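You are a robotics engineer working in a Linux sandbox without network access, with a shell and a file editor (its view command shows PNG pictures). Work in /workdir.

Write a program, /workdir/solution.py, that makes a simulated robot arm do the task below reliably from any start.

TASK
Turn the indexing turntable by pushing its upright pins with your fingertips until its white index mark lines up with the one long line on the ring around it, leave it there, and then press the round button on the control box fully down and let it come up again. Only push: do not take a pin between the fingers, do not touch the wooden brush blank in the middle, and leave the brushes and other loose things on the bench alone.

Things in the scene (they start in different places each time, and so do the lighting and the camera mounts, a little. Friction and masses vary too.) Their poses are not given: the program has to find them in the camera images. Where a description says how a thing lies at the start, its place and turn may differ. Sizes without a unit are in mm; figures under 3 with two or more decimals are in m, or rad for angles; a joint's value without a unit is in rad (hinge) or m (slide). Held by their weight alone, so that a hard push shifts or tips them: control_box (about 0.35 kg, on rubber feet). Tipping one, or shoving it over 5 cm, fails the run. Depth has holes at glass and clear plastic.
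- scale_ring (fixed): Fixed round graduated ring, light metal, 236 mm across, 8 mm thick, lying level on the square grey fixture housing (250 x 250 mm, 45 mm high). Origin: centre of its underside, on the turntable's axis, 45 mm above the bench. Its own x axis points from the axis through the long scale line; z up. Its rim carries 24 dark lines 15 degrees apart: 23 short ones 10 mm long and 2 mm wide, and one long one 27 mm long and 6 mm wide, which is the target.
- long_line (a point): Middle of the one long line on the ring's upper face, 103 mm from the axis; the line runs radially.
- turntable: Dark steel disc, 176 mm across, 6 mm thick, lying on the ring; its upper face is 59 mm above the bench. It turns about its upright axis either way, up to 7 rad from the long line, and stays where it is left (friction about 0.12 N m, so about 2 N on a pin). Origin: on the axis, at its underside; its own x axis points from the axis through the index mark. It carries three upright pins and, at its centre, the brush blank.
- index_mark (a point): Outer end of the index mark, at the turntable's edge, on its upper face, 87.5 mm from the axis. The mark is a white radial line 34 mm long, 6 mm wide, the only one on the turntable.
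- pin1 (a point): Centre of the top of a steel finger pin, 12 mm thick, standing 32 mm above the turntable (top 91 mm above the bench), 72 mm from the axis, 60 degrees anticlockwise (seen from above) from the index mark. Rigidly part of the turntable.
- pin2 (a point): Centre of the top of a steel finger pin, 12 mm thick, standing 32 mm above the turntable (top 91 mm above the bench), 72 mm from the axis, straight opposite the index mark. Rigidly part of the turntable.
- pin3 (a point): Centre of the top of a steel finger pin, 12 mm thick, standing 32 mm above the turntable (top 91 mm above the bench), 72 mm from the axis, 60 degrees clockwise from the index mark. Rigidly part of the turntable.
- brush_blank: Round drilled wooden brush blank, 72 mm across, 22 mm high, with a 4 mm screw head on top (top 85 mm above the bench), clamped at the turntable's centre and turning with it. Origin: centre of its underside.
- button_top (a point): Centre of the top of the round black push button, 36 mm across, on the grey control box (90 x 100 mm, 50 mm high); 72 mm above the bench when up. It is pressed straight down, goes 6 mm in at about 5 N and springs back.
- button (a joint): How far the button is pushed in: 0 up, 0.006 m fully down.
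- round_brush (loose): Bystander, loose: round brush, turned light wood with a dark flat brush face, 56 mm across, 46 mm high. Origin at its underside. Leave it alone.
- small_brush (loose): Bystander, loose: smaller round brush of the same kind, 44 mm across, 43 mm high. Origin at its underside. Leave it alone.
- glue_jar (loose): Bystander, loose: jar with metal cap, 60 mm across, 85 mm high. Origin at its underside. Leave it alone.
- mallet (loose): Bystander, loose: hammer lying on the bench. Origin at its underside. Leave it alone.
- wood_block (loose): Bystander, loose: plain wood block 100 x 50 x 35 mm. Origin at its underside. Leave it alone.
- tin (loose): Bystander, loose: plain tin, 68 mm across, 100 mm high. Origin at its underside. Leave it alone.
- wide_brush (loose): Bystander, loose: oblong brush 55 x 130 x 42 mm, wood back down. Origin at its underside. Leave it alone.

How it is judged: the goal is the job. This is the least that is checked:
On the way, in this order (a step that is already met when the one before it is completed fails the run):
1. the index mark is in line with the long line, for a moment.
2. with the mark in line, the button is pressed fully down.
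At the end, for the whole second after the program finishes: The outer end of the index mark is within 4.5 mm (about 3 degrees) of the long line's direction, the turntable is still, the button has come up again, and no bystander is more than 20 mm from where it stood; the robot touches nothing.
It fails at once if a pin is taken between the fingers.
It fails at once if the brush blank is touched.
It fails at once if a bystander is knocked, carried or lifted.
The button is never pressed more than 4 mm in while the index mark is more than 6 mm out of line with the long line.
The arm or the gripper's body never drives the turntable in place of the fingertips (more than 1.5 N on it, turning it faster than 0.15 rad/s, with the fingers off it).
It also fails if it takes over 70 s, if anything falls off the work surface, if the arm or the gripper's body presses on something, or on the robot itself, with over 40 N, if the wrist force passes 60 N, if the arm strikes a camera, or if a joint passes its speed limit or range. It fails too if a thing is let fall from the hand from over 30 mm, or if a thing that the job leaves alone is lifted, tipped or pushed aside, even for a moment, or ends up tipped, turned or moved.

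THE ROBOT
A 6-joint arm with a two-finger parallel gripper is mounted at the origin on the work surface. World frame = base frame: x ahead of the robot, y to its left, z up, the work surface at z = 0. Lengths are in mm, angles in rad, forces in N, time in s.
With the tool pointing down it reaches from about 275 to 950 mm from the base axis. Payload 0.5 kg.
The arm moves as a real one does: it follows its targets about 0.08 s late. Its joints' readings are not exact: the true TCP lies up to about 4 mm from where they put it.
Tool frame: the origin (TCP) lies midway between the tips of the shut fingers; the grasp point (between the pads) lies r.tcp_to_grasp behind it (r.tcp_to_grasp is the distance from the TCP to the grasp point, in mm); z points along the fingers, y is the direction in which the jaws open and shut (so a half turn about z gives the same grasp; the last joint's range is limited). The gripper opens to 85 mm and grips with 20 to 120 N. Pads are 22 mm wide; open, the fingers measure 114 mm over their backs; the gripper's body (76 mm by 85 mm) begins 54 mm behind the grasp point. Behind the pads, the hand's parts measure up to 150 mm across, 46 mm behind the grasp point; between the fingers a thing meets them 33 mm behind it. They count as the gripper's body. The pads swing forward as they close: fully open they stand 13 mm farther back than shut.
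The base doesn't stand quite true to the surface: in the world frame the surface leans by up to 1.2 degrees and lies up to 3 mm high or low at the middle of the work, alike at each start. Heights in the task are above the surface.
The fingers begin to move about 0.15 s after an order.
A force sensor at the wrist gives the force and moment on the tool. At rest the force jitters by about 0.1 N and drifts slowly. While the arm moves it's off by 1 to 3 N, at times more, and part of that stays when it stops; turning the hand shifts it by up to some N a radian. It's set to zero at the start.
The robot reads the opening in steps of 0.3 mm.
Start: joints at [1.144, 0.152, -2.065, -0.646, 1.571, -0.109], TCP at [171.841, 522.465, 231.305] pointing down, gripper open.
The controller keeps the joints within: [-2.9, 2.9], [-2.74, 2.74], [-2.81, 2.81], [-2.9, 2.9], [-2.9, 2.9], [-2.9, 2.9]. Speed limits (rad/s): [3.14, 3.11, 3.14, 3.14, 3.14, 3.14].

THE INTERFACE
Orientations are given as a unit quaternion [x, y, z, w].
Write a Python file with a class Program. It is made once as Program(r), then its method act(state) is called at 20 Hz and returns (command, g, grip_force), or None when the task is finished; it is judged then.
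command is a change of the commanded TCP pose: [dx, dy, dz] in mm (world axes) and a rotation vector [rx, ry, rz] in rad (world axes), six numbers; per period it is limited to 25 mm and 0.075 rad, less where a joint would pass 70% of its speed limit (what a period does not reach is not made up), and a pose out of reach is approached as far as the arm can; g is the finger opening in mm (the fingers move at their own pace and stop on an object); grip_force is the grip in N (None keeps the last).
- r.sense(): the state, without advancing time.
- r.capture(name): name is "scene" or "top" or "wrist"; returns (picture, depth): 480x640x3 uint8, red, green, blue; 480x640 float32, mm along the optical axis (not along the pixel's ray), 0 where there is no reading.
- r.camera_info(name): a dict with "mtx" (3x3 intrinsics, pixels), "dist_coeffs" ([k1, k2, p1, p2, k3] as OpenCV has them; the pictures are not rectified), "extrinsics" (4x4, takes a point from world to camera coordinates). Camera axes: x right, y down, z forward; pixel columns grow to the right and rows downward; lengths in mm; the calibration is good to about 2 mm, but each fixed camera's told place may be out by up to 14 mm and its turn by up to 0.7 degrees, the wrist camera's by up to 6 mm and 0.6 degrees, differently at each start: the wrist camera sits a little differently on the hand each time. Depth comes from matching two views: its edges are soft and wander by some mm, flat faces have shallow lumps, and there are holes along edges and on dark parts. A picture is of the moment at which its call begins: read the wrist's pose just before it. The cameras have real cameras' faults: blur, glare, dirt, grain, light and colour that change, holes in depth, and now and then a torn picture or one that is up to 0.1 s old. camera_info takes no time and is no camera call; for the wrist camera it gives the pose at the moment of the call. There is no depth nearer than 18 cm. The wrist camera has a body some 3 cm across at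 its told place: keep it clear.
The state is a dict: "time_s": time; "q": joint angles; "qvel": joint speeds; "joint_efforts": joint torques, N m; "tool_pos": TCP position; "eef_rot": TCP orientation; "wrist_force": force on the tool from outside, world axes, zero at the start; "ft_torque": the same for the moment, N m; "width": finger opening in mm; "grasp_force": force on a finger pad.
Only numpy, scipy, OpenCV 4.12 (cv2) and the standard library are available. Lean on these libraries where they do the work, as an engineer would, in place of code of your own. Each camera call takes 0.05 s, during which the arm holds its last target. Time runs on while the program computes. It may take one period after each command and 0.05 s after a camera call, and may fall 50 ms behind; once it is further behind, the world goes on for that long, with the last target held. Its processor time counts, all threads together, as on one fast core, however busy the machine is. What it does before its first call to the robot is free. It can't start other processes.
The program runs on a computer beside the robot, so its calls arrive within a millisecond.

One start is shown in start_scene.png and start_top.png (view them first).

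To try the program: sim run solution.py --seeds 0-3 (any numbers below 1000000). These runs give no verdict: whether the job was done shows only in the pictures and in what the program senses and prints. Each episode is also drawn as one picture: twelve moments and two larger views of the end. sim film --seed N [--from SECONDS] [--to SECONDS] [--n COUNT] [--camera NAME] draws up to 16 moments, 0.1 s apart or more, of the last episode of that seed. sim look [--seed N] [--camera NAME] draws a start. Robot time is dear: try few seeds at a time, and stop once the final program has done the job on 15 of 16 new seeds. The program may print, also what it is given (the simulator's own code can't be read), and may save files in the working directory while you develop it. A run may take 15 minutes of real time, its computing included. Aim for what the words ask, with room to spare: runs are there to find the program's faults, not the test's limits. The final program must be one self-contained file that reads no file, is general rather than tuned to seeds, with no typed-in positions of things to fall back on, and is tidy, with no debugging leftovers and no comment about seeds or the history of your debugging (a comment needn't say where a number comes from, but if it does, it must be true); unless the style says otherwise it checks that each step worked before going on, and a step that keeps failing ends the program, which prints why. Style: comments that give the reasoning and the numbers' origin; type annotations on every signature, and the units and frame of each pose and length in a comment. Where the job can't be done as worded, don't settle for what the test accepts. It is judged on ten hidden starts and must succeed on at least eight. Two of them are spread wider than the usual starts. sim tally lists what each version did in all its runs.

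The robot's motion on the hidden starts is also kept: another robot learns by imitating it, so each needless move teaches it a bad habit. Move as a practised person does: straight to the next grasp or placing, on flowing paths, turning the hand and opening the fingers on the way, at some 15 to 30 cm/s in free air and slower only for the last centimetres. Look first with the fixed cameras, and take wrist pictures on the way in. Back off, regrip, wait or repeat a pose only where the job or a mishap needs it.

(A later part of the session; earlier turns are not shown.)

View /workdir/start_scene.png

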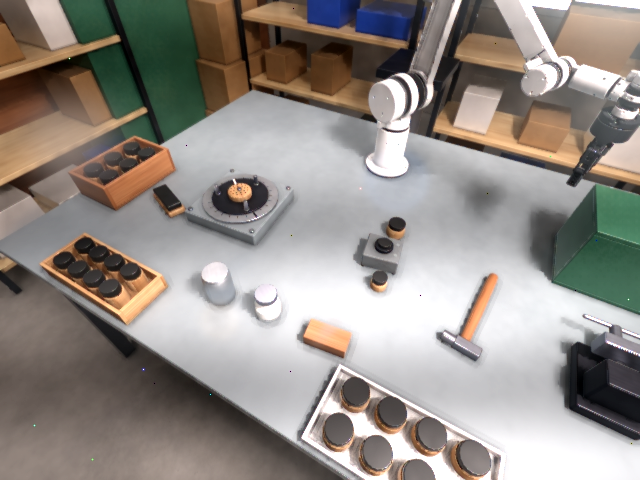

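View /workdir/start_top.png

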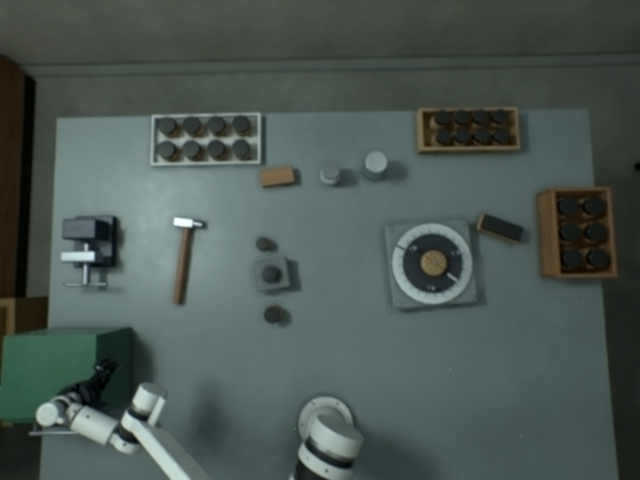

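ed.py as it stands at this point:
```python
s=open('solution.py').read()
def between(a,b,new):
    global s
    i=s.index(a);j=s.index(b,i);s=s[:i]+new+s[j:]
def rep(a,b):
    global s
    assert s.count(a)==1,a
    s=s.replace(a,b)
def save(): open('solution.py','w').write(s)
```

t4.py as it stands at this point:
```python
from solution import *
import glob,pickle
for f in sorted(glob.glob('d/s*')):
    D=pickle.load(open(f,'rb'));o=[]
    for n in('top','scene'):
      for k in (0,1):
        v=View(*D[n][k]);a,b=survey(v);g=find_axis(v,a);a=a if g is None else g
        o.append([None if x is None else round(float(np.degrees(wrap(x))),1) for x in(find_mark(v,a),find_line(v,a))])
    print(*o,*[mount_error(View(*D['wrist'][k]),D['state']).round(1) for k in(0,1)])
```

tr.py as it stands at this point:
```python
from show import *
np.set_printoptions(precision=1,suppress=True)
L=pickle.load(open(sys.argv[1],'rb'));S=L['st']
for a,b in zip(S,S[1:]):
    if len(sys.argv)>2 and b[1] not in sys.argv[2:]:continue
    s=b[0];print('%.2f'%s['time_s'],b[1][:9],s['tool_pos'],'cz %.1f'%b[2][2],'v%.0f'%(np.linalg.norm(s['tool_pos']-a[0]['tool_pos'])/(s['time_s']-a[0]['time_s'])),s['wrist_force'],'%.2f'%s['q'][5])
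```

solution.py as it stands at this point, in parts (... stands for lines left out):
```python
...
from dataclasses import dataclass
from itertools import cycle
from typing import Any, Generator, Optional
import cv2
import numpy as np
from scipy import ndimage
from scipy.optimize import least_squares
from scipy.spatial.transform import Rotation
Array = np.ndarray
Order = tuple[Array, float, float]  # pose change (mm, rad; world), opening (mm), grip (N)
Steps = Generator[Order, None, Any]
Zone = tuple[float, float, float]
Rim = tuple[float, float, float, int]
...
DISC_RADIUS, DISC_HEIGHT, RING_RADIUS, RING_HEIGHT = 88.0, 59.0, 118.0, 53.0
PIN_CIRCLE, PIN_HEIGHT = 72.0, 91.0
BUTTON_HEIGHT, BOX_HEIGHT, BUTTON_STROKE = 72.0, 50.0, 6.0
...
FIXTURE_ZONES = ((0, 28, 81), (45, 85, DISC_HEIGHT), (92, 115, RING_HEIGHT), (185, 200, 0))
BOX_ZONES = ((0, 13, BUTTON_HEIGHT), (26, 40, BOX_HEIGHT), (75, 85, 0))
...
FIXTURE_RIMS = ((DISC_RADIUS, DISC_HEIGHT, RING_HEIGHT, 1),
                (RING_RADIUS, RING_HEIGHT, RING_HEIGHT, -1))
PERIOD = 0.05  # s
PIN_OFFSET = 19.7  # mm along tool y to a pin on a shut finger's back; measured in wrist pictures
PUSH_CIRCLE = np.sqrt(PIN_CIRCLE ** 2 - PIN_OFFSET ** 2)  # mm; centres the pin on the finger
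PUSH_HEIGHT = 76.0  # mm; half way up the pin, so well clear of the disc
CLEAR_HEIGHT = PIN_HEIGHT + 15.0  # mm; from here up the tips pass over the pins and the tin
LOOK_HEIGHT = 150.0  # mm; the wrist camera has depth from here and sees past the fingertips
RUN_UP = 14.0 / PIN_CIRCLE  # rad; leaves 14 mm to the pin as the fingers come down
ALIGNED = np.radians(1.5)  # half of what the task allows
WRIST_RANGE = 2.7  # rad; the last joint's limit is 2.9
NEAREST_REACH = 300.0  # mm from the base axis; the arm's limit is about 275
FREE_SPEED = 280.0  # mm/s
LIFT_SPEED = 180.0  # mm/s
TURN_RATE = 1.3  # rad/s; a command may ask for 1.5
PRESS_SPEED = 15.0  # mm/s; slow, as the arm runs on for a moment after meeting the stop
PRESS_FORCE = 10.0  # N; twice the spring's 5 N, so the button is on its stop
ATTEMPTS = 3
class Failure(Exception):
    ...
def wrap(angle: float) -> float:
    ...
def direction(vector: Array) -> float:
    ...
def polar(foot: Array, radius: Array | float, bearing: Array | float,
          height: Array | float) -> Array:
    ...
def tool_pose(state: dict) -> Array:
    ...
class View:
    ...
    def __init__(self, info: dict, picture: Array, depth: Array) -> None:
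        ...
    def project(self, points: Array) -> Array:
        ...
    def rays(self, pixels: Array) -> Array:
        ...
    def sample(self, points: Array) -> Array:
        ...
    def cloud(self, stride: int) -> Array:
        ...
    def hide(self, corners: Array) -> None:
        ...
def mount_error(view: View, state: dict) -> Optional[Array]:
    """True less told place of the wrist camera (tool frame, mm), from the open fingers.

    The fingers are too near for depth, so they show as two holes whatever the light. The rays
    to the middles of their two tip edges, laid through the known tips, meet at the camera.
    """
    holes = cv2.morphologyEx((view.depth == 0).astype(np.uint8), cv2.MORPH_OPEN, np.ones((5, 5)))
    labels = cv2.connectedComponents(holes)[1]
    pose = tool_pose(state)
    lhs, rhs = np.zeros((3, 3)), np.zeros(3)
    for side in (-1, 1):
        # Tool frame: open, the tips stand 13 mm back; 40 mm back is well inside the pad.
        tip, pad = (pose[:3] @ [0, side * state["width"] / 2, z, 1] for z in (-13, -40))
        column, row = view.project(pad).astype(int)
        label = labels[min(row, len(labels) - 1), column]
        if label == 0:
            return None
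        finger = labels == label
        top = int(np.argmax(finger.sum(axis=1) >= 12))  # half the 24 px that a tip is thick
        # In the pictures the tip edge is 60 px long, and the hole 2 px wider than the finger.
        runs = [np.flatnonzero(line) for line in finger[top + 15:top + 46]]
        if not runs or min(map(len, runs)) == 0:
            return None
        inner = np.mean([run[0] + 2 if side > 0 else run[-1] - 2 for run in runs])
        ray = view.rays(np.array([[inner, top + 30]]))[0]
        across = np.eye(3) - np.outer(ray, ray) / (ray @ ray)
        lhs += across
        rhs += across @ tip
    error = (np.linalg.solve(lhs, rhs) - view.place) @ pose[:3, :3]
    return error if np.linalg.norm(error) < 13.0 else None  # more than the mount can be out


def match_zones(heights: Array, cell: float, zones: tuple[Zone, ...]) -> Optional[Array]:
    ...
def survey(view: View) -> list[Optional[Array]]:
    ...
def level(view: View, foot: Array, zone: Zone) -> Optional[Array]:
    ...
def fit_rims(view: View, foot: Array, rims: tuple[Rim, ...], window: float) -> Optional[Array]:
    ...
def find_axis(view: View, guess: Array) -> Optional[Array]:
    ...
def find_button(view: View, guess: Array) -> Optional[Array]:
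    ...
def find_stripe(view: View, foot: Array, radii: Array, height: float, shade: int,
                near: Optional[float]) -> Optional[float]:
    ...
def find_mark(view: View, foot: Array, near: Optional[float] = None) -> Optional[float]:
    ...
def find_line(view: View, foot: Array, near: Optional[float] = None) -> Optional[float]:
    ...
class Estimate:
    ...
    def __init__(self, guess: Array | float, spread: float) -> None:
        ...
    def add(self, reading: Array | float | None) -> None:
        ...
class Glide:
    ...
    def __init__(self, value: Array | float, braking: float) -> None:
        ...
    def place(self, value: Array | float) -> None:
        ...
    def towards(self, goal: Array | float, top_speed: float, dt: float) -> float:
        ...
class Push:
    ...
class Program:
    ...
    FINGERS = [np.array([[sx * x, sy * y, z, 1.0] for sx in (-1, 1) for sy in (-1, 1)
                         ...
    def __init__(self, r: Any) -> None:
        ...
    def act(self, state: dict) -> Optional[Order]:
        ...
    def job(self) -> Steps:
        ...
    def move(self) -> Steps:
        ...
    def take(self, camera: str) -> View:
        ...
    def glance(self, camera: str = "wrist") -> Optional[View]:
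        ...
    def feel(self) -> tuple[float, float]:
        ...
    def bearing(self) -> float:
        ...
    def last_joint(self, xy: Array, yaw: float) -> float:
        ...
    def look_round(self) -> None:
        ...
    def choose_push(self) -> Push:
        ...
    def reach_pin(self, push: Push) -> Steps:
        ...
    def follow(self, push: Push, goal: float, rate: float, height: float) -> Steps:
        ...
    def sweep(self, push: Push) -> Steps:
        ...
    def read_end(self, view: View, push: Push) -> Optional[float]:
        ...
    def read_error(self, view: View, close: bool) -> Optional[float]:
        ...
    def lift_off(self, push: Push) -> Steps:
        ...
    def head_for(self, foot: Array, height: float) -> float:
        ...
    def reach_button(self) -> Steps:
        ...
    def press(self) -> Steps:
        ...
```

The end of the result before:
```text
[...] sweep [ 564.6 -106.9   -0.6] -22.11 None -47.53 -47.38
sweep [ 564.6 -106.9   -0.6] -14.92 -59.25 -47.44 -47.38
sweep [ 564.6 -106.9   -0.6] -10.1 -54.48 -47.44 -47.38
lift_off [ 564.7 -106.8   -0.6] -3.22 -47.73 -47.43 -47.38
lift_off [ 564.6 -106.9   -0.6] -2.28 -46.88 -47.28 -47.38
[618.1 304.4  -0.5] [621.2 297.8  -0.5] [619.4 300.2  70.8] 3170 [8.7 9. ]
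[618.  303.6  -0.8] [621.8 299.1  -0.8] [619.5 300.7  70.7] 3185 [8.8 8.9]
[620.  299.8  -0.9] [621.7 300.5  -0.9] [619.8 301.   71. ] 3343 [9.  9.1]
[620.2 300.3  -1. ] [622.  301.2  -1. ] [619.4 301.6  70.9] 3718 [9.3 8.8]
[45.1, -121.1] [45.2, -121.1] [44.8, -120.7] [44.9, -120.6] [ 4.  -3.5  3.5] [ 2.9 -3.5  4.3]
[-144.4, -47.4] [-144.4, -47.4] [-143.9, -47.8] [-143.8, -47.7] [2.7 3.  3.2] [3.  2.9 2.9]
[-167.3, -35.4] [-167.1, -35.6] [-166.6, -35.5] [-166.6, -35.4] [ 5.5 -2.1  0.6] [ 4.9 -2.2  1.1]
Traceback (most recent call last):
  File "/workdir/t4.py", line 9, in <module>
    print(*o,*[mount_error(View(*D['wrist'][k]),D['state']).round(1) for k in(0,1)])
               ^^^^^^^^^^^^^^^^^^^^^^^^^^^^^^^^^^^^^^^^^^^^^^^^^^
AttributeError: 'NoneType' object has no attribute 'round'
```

```bash
cd /workdir; cat > e4.py <<'E'
from ed import *
rep('''    labels = cv2.connectedComponents(holes)[1]
''','''    holes[:, holes.shape[1] // 2] = 0  # parts the fingers even if the palm shows between them
    labels = cv2.connectedComponents(holes)[1]
''')
save()
E
python3 e4.py; python3 t4.py && sh mk.sh && rm -f d/p_* d/r_* && sim run dev.py --seeds 2-7
```

```text
[45.1, -121.1] [45.2, -121.1] [44.8, -120.7] [44.9, -120.6] [ 4.  -3.5  3.5] [ 2.9 -3.5  4.3]
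[-144.4, -47.4] [-144.4, -47.4] [-143.9, -47.8] [-143.8, -47.7] [2.7 3.  3.2] [3.  2.9 2.9]
[-167.3, -35.4] [-167.1, -35.6] [-166.6, -35.5] [-166.6, -35.4] [ 5.5 -2.1  0.6] [ 4.9 -2.2  1.1]
[-133.8, -36.9] [-133.7, -37.1] [-132.4, -36.2] [-132.3, -36.9] [-0.3 -1.5 -2.6] [-0.5 -1.2 -2. ]
[-72.0, -30.0] [-72.1, -30.0] [-69.9, -28.9] [-70.6, -28.8] [-3.8 -2.9 -0.5] [-3.9 -2.8 -0.3]
[-178.0, -22.2] [-177.8, -22.3] [-178.1, -22.8] [-178.0, -22.9] [ 0.  -1.8  4.3] [ 0.4 -1.4  3.6]
[69.3, -94.8] [69.3, -94.8] [67.7, -94.6] [66.9, -94.1] [0.9 0.2 3.4] [0.7 0.4 2.9]
[141.8, -178.0] [141.8, -178.0] [None, None] [None, None] [ 0.5 -3.   5.8] [ 0.3 -3.1  6.1]
[108.1, -168.6] [107.9, -168.4] [106.8, -168.8] [106.1, -168.9] [ 0.2 -3.5  3.7] [-0.  -3.3  4. ]
[-13.1, -104.4] [-12.8, -104.3] [-13.6, -104.6] [-13.5, -104.9] [2.1 0.6 3. ] [2.1 1.1 3.3]
[159.3, 44.8] [158.9, 43.9] [158.7, 44.9] [158.6, 45.0] [ 4.7 -2.8  1.8] [ 5.2 -3.   1. ]
[-89.9, 16.9] [-90.0, 16.9] [-91.6, 16.6] [-91.7, 16.6] [ 4.9  2.7 -1.1] [ 4.1  2.4 -0.1]
[-40.0, -149.8] [-40.1, -149.8] [-39.4, -149.3] [-40.1, -149.4] [-2.3 -0.6  6. ] [-1.6 -0.9  4.8]
[7.3, -155.5] [7.3, -155.6] [6.0, -155.5] [6.2, -155.7] [ 0.6 -4.4  4.5] [ 0.1 -4.4  5.3]
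seed 2: ran (12.05 s, 0.1 s of it while the program computed)
  peaks (forces smoothed over 0.04 s; joint_speed as a share of its limit): {'wrist_N': 17.6, 'joint_speed': 0.41}
  printed:
    The mark is 0.3 degrees from the line.
    The button went down to its stop and came up again.
    final top 0.42; final scene 0.49; d/r_563_142.pkl mount [ 5.2 -2.2  1.3]
seed 3: ran (12.79 s, 0.09 s of it while the program computed)
  peaks (forces smoothed over 0.04 s; joint_speed as a share of its limit): {'wrist_N': 28.14, 'joint_speed': 0.39}
  printed:
    The mark is 0.3 degrees from the line.
    The button went down to its stop and came up again.
    final top 0.6; d/r_481_-150.pkl mount [-0.2 -1.4  4.6]
seed 4: ran (11.35 s, 0.1 s of it while the program computed)
  peaks (forces smoothed over 0.04 s; joint_speed as a share of its limit): {'wrist_N': 21.07, 'joint_speed': 0.38}
  printed:
    The mark is -0.0 degrees from the line.
    The button went down to its stop and came up again.
    final top -0.28; final scene -0.19; d/r_623_62.pkl mount [-0.8 -1.4 -1.2]
seed 5: ran (10.88 s, 0.08 s of it while the program computed)
  peaks (forces smoothed over 0.04 s; joint_speed as a share of its limit): {'wrist_N': 19.76, 'joint_speed': 0.34}
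  printed:
    The mark is -0.5 degrees from the line.
    The button went down to its stop and came up again.
    final top -0.12; d/r_480_-76.pkl mount [-3.6 -2.7 -0.9]
seed 6: ran (9.37 s, 0.07 s of it while the program computed)
  peaks (forces smoothed over 0.04 s; joint_speed as a share of its limit): {'wrist_N': 25.64, 'joint_speed': 0.44}
  printed:
    The mark is -1.0 degrees from the line.
    The button went down to its stop and came up again.
    final top -0.58; d/r_475_224.pkl mount [ 0.6 -3.2  5.7]
seed 7: ran (13.48 s, 0.08 s of it while the program computed)
  peaks (forces smoothed over 0.04 s; joint_speed as a share of its limit): {'wrist_N': 28.77, 'joint_speed': 0.38}
  printed:
    The mark is -0.2 degrees from the line.
    The button went down to its stop and came up again.
    final top -0.23; d/r_530_-137.pkl mount [1.6 0.  2.1]
seed 2 drawn, picture: /workdir/pics/film_24_2.png
seed 3 drawn, picture: /workdir/pics/film_24_3.png
seed 4 drawn, picture: /workdir/pics/film_24_4.png
seed 5 drawn, picture: /workdir/pics/film_24_5.png
seed 6 drawn, picture: /workdir/pics/film_24_6.png
seed 7 drawn, picture: /workdir/pics/film_24_7.png
6 run
```

```bash
cd /workdir; python3 tr.py d/r_530_-137.pkl lift_off press; python3 tr.py d/r_475_224.pkl sweep lift_off press; cat > sm.py <<'E'
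import glob,pickle,sys,numpy as np,itertools
for f in sorted(glob.glob('d/r_*')):
    L=pickle.load(open(f,'rb'));o=[]
    for k,g in itertools.groupby(L['st'],lambda s:s[1]):
        g=list(g);o.append('%s %.1fs %.0fN'%(k,g[-1][0]['time_s']-g[0][0]['time_s'],max(np.linalg.norm(s[0]['wrist_force']) for s in g)))
    print(f,'q6 %.2f'%max(abs(s[0]['q'][5]) for s in L['st']),' | '.join(o[:-1]))
    if len(sys.argv)>1:
        for ph in('reach_pin','sweep','lift_off','reach_button'):
            print('    ',ph,*[e.split(ph)[1].split('->')[0].strip() if '[' not in e.split('->')[0] else str([round(float(x),1) for x in e.split('[')[1].split(']')[0].split()]) for e in L['est'] if ph in e])
E
python3 sm.py v
```

View /workdir/pics/film_24_7.png

```text
7.08 lift_off [ 476.4 -181.8   77.2] cz 78.1 v7 [-2.7 -2.6 -0.9] 1.96
7.13 lift_off [ 476.5 -181.7   77.3] cz 78.8 v5 [-2.6 -2.5 -1.2] 1.96
7.18 lift_off [ 476.8 -181.6   77.9] cz 79.3 v12 [-2.2 -1.2 -0.5] 1.96
7.23 lift_off [ 476.8 -181.6   78.5] cz 81.6 v13 [-3.  -0.7  0.6] 1.95
7.28 lift_off [ 476.4 -181.4   78.6] cz 85.9 v9 [-1.3 -0.6 -0.2] 1.93
7.33 lift_off [ 476.5 -181.4   79.2] cz 91.9 v13 [-2.2 -0.4 -0.8] 1.91
7.38 lift_off [ 476.9 -181.7   81.3] cz 99.9 v42 [-2.4 -0.1 -1.3] 1.89
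7.43 lift_off [ 477.6 -182.    85.5] cz 108.9 v86 [-3.  -1.2 -1. ] 1.87
7.48 lift_off [ 478.4 -182.4   92. ] cz 124.8 v131 [-2.3 -0.9 -1.4] 1.85
7.58 lift_off [ 481.1 -183.8  108.1] cz 130.8 v163 [-2.1 -1.9  0.6] 1.84
7.63 lift_off [ 480.3 -181.2  115. ] cz 135.7 v149 [-2.2 -1.2 -1.6] 1.84
10.33 press [505.4 220.8  77.9] cz 74.8 v26 [-2.8 -0.7 -0.5] 2.62
10.38 press [505.5 220.6  77.1] cz 74.1 v17 [-2.8 -1.  -0. ] 2.62
10.43 press [505.6 220.4  76.6] cz 73.3 v12 [-2.5 -0.8  0.1] 2.62
10.48 press [505.7 220.2  76. ] cz 72.6 v12 [-2.6 -0.8  0.1] 2.62
10.53 press [505.7 220.1  75.3] cz 71.8 v15 [-2.7 -0.9  0.5] 2.62
10.58 press [505.6 220.   74.4] cz 71.1 v17 [-2.7 -0.5  0.3] 2.62
10.63 press [505.5 219.9  73.5] cz 70.3 v19 [-3.1 -0.9  0.4] 2.62
10.68 press [505.4 219.8  72.6] cz 69.6 v19 [-3.1 -0.6  0.3] 2.62
10.73 press [505.3 219.7  71.7] cz 68.8 v18 [-2.6 -0.8  0. ] 2.62
10.78 press [505.3 219.7  70.8] cz 68.1 v17 [-2.9 -0.8  0. ] 2.62
10.83 press [505.3 219.7  70.1] cz 67.3 v15 [-3.2 -0.9  2.2] 2.62
10.88 press [505.3 219.7  69.3] cz 66.6 v14 [-3.8 -1.1  2. ] 2.62
10.93 press [505.4 219.7  68.6] cz 65.8 v14 [-3.6 -1.2  2.3] 2.62
10.98 press [505.4 219.7  67.9] cz 65.1 v14 [-3.7 -1.1  2.7] 2.62
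11.03 press [505.4 219.7  67.2] cz 64.3 v15 [-3.7 -1.5  3.1] 2.62
11.08 press [505.4 219.7  66.5] cz 63.6 v15 [-4.1 -1.4  3.2] 2.62
11.13 press [505.4 219.7  65.7] cz 62.8 v15 [-4.5 -1.6  3.7] 2.62
11.18 press [505.4 219.7  65. ] cz 62.1 v15 [-4.9 -1.9  4.5] 2.62
11.23 press [505.4 219.7  64.2] cz 61.3 v15 [-5.  -1.9  5. ] 2.62
11.28 press [505.7 219.8  63.9] cz 62.5 v9 [-14.   -5.8  20.5] 2.62
11.33 press [505.8 219.8  63.8] cz 64.5 v3 [-16.8  -7.   25.6] 2.62
11.38 press [505.8 219.8  63.8] cz 66.5 v0 [-16.1  -6.7  25.5] 2.62
11.43 press [505.7 219.8  63.9] cz 68.5 v3 [-13.6  -5.7  20. ] 2.62
11.48 press [505.3 219.7  64.3] cz 70.5 v12 [-1.4 -0.7  4.1] 2.62
11.53 press [505.2 219.6  65.4] cz 72.5 v23 [0.7 0.1 3.8] 2.62
11.58 press [504.8 219.6  66.9] cz 76.3 v30 [ 0.7 -0.1  3. ] 2.62
11.63 press [504.2 219.4  68.6] cz 82.0 v36 [-0.3  0.1  2.3] 2.62
11.68 press [503.1 219.1  70.9] cz 86.8 v51 [-2.2 -0.8 -0.1] 2.62
11.73 press [502.  218.7  74.7] cz 90.7 v79 [-3.1 -1.4 -0.7] 2.62
11.78 press [501.8 218.6  80.2] cz 93.8 v111 [-3.3 -1.3 -1.2] 2.62
11.83 press [502.  218.7  86. ] cz 96.2 v116 [-2.7 -1.2 -0.5] 2.62
11.88 press [502.8 219.   91.1] cz 97.9 v105 [-3.5  0.1  0.1] 2.62
11.93 press [503.7 219.2  95.1] cz 99.0 v81 [-2.2 -0.5  0.8] 2.62
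11.98 press [504.3 219.4  97.7] cz 99.8 v53 [-2.3 -0.5  0.3] 2.62
2.32 sweep [406.1 231.9  91. ] cz 79.1 v112 [ 1.6 -2.4 -0.2] 0.48
2.37 sweep [406.1 231.9  86.4] cz 76.6 v92 [ 0.8 -1.9 -0.7] 0.48
2.42 sweep [406.2 231.6  82.7] cz 74.8 v74 [ 1.6 -2.  -0.5] 0.47
2.47 sweep [406.2 230.7  79.7] cz 73.5 v62 [ 1.4 -1.9  0.4] 0.46
2.52 sweep [406.1 229.3  77.4] cz 72.7 v54 [ 2.2 -2.8 -0. ] 0.44
2.57 sweep [406.  227.5  75.8] cz 72.2 v49 [ 2.  -2.1  0.5] 0.41
2.62 sweep [406.  225.2  74.8] cz 71.9 v50 [ 1.4 -1.9  0.8] 0.37
2.67 sweep [406.2 222.3  74.2] cz 71.8 v57 [ 1.5 -1.5  0.5] 0.32
2.72 sweep [406.4 219.   73.7] cz 71.7 v68 [ 2.1 -1.5 -0.7] 0.27
2.77 sweep [406.7 215.8  73.2] cz 71.7 v66 [-0.5  1.   3.4] 0.20
2.82 sweep [407.5 211.7  72.7] cz 71.7 v83 [-0.2  0.5  4.3] 0.13
2.87 sweep [408.5 207.4  72.2] cz 71.6 v89 [-0.5  1.   3.1] 0.06
2.92 sweep [409.8 203.2  71.9] cz 71.6 v88 [0.2 1.  1.7] -0.01
3.02 sweep [412.2 197.3  71.7] cz 71.6 v63 [0.3 2.  2. ] -0.11
3.07 sweep [413.4 194.7  71.7] cz 71.6 v57 [-0.7  1.8  3.5] -0.17
3.12 sweep [415.1 191.3  71.7] cz 71.6 v77 [1.2 2.3 3.6] -0.23
3.22 sweep [417.1 186.8  71.7] cz 71.6 v49 [2.2 3.2 1.1] -0.30
3.27 sweep [417.8 185.3  71.7] cz 71.6 v34 [1.5 3.3 0.8] -0.34
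3.32 sweep [418.6 183.5  71.7] cz 71.6 v40 [1.7 2.9 0.5] -0.37
3.42 sweep [419.5 181.4  71.7] cz 71.6 v23 [0.9 3.4 0.6] -0.41
3.47 sweep [420.  180.4  71.7] cz 71.6 v22 [ 1.4  3.1 -0.1] -0.44
3.52 sweep [420.7 179.4  71.8] cz 71.6 v25 [ 1.5  2.1 -1.1] -0.46
3.62 sweep [421.6 178.1  71.9] cz 71.6 v16 [ 0.4  2.3 -0.9] -0.48
3.67 sweep [422.2 177.5  72. ] cz 71.6 v17 [-0.1  2.  -2.3] -0.49
3.72 sweep [423.  176.8  72.1] cz 71.6 v21 [-0.5  1.  -2.2] -0.50
3.77 sweep [423.6 176.2  72.2] cz 71.6 v17 [-0.7  0.5 -1.6] -0.51
3.82 sweep [424.1 175.8  72.2] cz 71.6 v13 [-0.7  0.2 -1.5] -0.52
3.87 sweep [424.5 175.6  72.2] cz 71.6 v10 [-1.   0.  -1.6] -0.52
3.92 lift_off [424.8 175.4  72.2] cz 72.8 v7 [-1.1 -0.2 -0.9] -0.52
3.97 lift_off [425.  175.3  72.2] cz 73.6 v4 [-1.1 -0.4 -0.6] -0.52
4.02 lift_off [425.  175.3  72.1] cz 74.1 v2 [-0.2 -0.2  0.3] -0.52
4.07 lift_off [425.  175.3  72.1] cz 76.4 v0 [0.6 0.7 0. ] -0.51
4.12 lift_off [424.8 175.3  72.4] cz 80.6 v7 [ 0.7 -0.9 -0.5] -0.49
4.17 lift_off [424.1 175.8  73.4] cz 86.7 v26 [ 1.  -0.4 -0.7] -0.46
4.22 lift_off [423.1 176.5  75.9] cz 94.7 v56 [ 1.1 -0.4 -0.6] -0.44
4.27 lift_off [421.8 177.2  80.2] cz 112.7 v91 [ 1.4 -0.4  0. ] -0.42
4.37 lift_off [421.2 178.5  92.9] cz 120.3 v128 [2.  0.4 0.1] -0.40
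4.42 lift_off [419.3 178.6 100. ] cz 126.9 v147 [-0.3  0.5 -2.2] -0.39
6.37 press [ 453.6 -107.8   77.7] cz 74.1 v33 [ 0.9 -0.9 -0.1] -1.02
6.42 press [ 453.3 -107.7   76.7] cz 73.4 v21 [ 0.9 -0.6  0.2] -1.02
6.47 press [ 453.2 -107.6   76. ] cz 72.6 v14 [ 0.9 -1.  -0.1] -1.02
6.52 press [ 453.2 -107.6   75.4] cz 71.9 v12 [ 0.9 -0.8 -0.1] -1.02
6.57 press [ 453.1 -107.6   74.7] cz 71.1 v15 [ 0.8 -1.1  0.1] -1.02
6.62 press [ 453.  -107.6   73.8] cz 70.4 v17 [ 1.  -1.  -0.1] -1.02
6.67 press [ 452.8 -107.5   72.9] cz 69.6 v19 [ 1.  -0.9  0. ] -1.02
6.72 press [ 452.7 -107.5   71.9] cz 68.9 v19 [ 0.9 -0.7  0.2] -1.02
6.77 press [ 452.5 -107.4   71. ] cz 68.1 v18 [ 1.1 -0.7 -0.3] -1.02
6.82 press [ 452.6 -107.4   70.2] cz 67.4 v16 [ 0.6 -0.6  1.8] -1.02
6.87 press [ 452.6 -107.4   69.5] cz 66.6 v15 [ 0.5 -0.6  1.9] -1.02
6.92 press [ 452.6 -107.4   68.8] cz 65.9 v15 [ 0.1 -0.7  2.8] -1.02
6.97 press [ 452.6 -107.4   68. ] cz 65.1 v15 [ 0.2 -0.4  3.4] -1.02
7.02 press [ 452.6 -107.4   67.3] cz 64.4 v15 [-0.2 -0.5  3.5] -1.02
7.07 press [ 452.6 -107.4   66.5] cz 63.6 v15 [-0.3 -0.3  4.2] -1.02
7.12 press [ 452.7 -107.4   65.8] cz 62.9 v15 [-0.3 -0.   4.3] -1.02
7.17 press [ 452.7 -107.4   65. ] cz 62.1 v15 [-0.3 -0.6  4.8] -1.02
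7.22 press [ 452.8 -107.5   64.4] cz 63.2 v13 [-3.5  0.8 12.5] -1.02
7.27 press [ 453.  -107.5   64.1] cz 65.2 v7 [-10.4   3.7  24.7] -1.02
7.32 press [ 453.  -107.5   64.1] cz 67.2 v1 [-9.8  3.4 25. ] -1.02
7.37 press [ 452.8 -107.5   64.3] cz 69.2 v5 [-4.7  1.4 15.9] -1.02
7.42 press [ 452.4 -107.3   65. ] cz 71.2 v17 [ 5.  -1.7  5. ] -1.02
7.47 press [ 452.1 -107.2   66.4] cz 75.1 v28 [ 4.7 -2.6  4. ] -1.02
7.52 press [ 451.5 -107.    68. ] cz 80.9 v35 [ 3.9 -2.4  2.6] -1.02
7.57 press [ 450.4 -106.6   70.2] cz 85.7 v50 [ 2.2 -2.1  0.8] -1.02
7.62 press [ 449.  -106.1   73.8] cz 89.7 v78 [ 1.1 -1.3 -1.1] -1.02
7.67 press [ 448.6 -105.9   79. ] cz 92.8 v104 [ 1.6 -0.6  0.1] -1.02
7.72 press [ 448.4 -105.8   84.1] cz 95.2 v103 [ 0.9 -0.8  0.8] -1.02
7.77 press [ 448.7 -105.9   88.7] cz 96.9 v91 [ 1.  -0.9  0.8] -1.02
7.82 press [ 449.5 -106.2   92.5] cz 98.1 v78 [ 1.  -0.9  0.4] -1.02
7.87 press [ 450.4 -106.6   95.3] cz 98.9 v60 [ 1. -1.  1.] -1.02
d/r_475_224.pkl q6 1.02 reach_pin 2.3s 6N | sweep 1.5s 4N | lift_off 0.5s 2N | reach_button 1.8s 3N | press 1.5s 27N
     reach_pin 141.67 [474.1, 223.4, -5.2] 141.95 [474.6, 223.5, -5.0] 141.86 [474.9, 224.0, -4.4] 142.01 [474.6, 224.5, -4.1]
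     sweep 224.94 224.9 224.91 225.81
     lift_off -0.64 None None -1.29
     reach_button None [451.3, -107.2, -2.1] [452.9, -108.3, -2.1]
d/r_480_-76.pkl q6 0.49 reach_pin 3.7s 5N | sweep 1.7s 6N | lift_off 0.5s 4N | reach_button 1.7s 4N | press 1.6s 20N
     reach_pin None [479.4, -75.4, -2.9] -72.36 [479.6, -76.1, -2.4] -72.4 [480.1, -75.6, -1.8] -71.76 [478.9, -74.4, -1.8]
     sweep 15.81 16.13 16.16 16.25 16.22
     lift_off -0.46 None None -0.55
     reach_button [498.0, 251.4, -2.8] [497.7, 253.2, -2.8] [497.1, 254.0, -2.8]
d/r_481_-150.pkl q6 1.98 reach_pin 3.8s 4N | sweep 3.1s 8N | lift_off 0.5s 4N | reach_button 1.9s 5N | press 1.7s 30N
     reach_pin -175.66 [482.0, -147.1, -1.1] -177.77 [480.8, -149.5, -0.5] -177.75 [481.1, -149.2, -0.7] -178.7 [481.8, -159.3, -2.0]
     sweep 22.87 22.9 23.04 23.16 23.27
     lift_off 0.34 None None 0.23
     reach_button [435.1, 208.5, -2.0] [434.9, 210.8, -2.3] [434.8, 212.2, -2.5]
d/r_530_-137.pkl q6 2.63 reach_pin 3.7s 3N | sweep 3.2s 6N | lift_off 0.5s 4N | reach_button 2.6s 5N | press 1.7s 31N
     reach_pin 74.5 [536.2, -142.8, 0.5] 68.29 [529.4, -136.4, 1.1] 68.66 [529.5, -137.0, 0.9] 68.97 [529.7, -137.5, 0.8]
     sweep -140.03 -139.93 -139.9 -140.62
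     lift_off -0.2 None None -0.29
     reach_button None None None [504.9, 219.1, -1.2] [505.0, 219.3, -1.3]
d/r_563_142.pkl q6 2.41 reach_pin 3.7s 4N | sweep 2.8s 6N | lift_off 0.5s 4N | reach_button 1.8s 3N | press 1.6s 18N
     reach_pin -167.12 [564.0, 141.4, -2.6] -167.17 [563.7, 141.9, -2.4] -167.61 [563.1, 141.8, -2.2] -166.73 [563.3, 143.6, -2.4]
     sweep 10.88 10.72 10.45 10.31 10.25
     lift_off 0.16 None None 0.39
     reach_button [625.2, -166.9, 0.9] [625.6, -168.6, 0.7] [625.7, -169.7, 0.4]
d/r_623_62.pkl q6 1.64 reach_pin 3.5s 5N | sweep 2.3s 5N | lift_off 0.8s 6N | reach_button 1.6s 5N | press 1.4s 23N
     reach_pin None [623.5, 60.6, -3.0] -132.48 [623.4, 61.7, -2.4] -132.8 [623.3, 61.5, -2.0] -132.44 [622.6, 62.2, -2.3]
     sweep 7.38 7.76 7.76 7.88 7.9
     lift_off 0.05 None None -1.13 None None -0.0
     reach_button None [515.0, -209.4, -2.7] [515.9, -211.5, -2.9]
```

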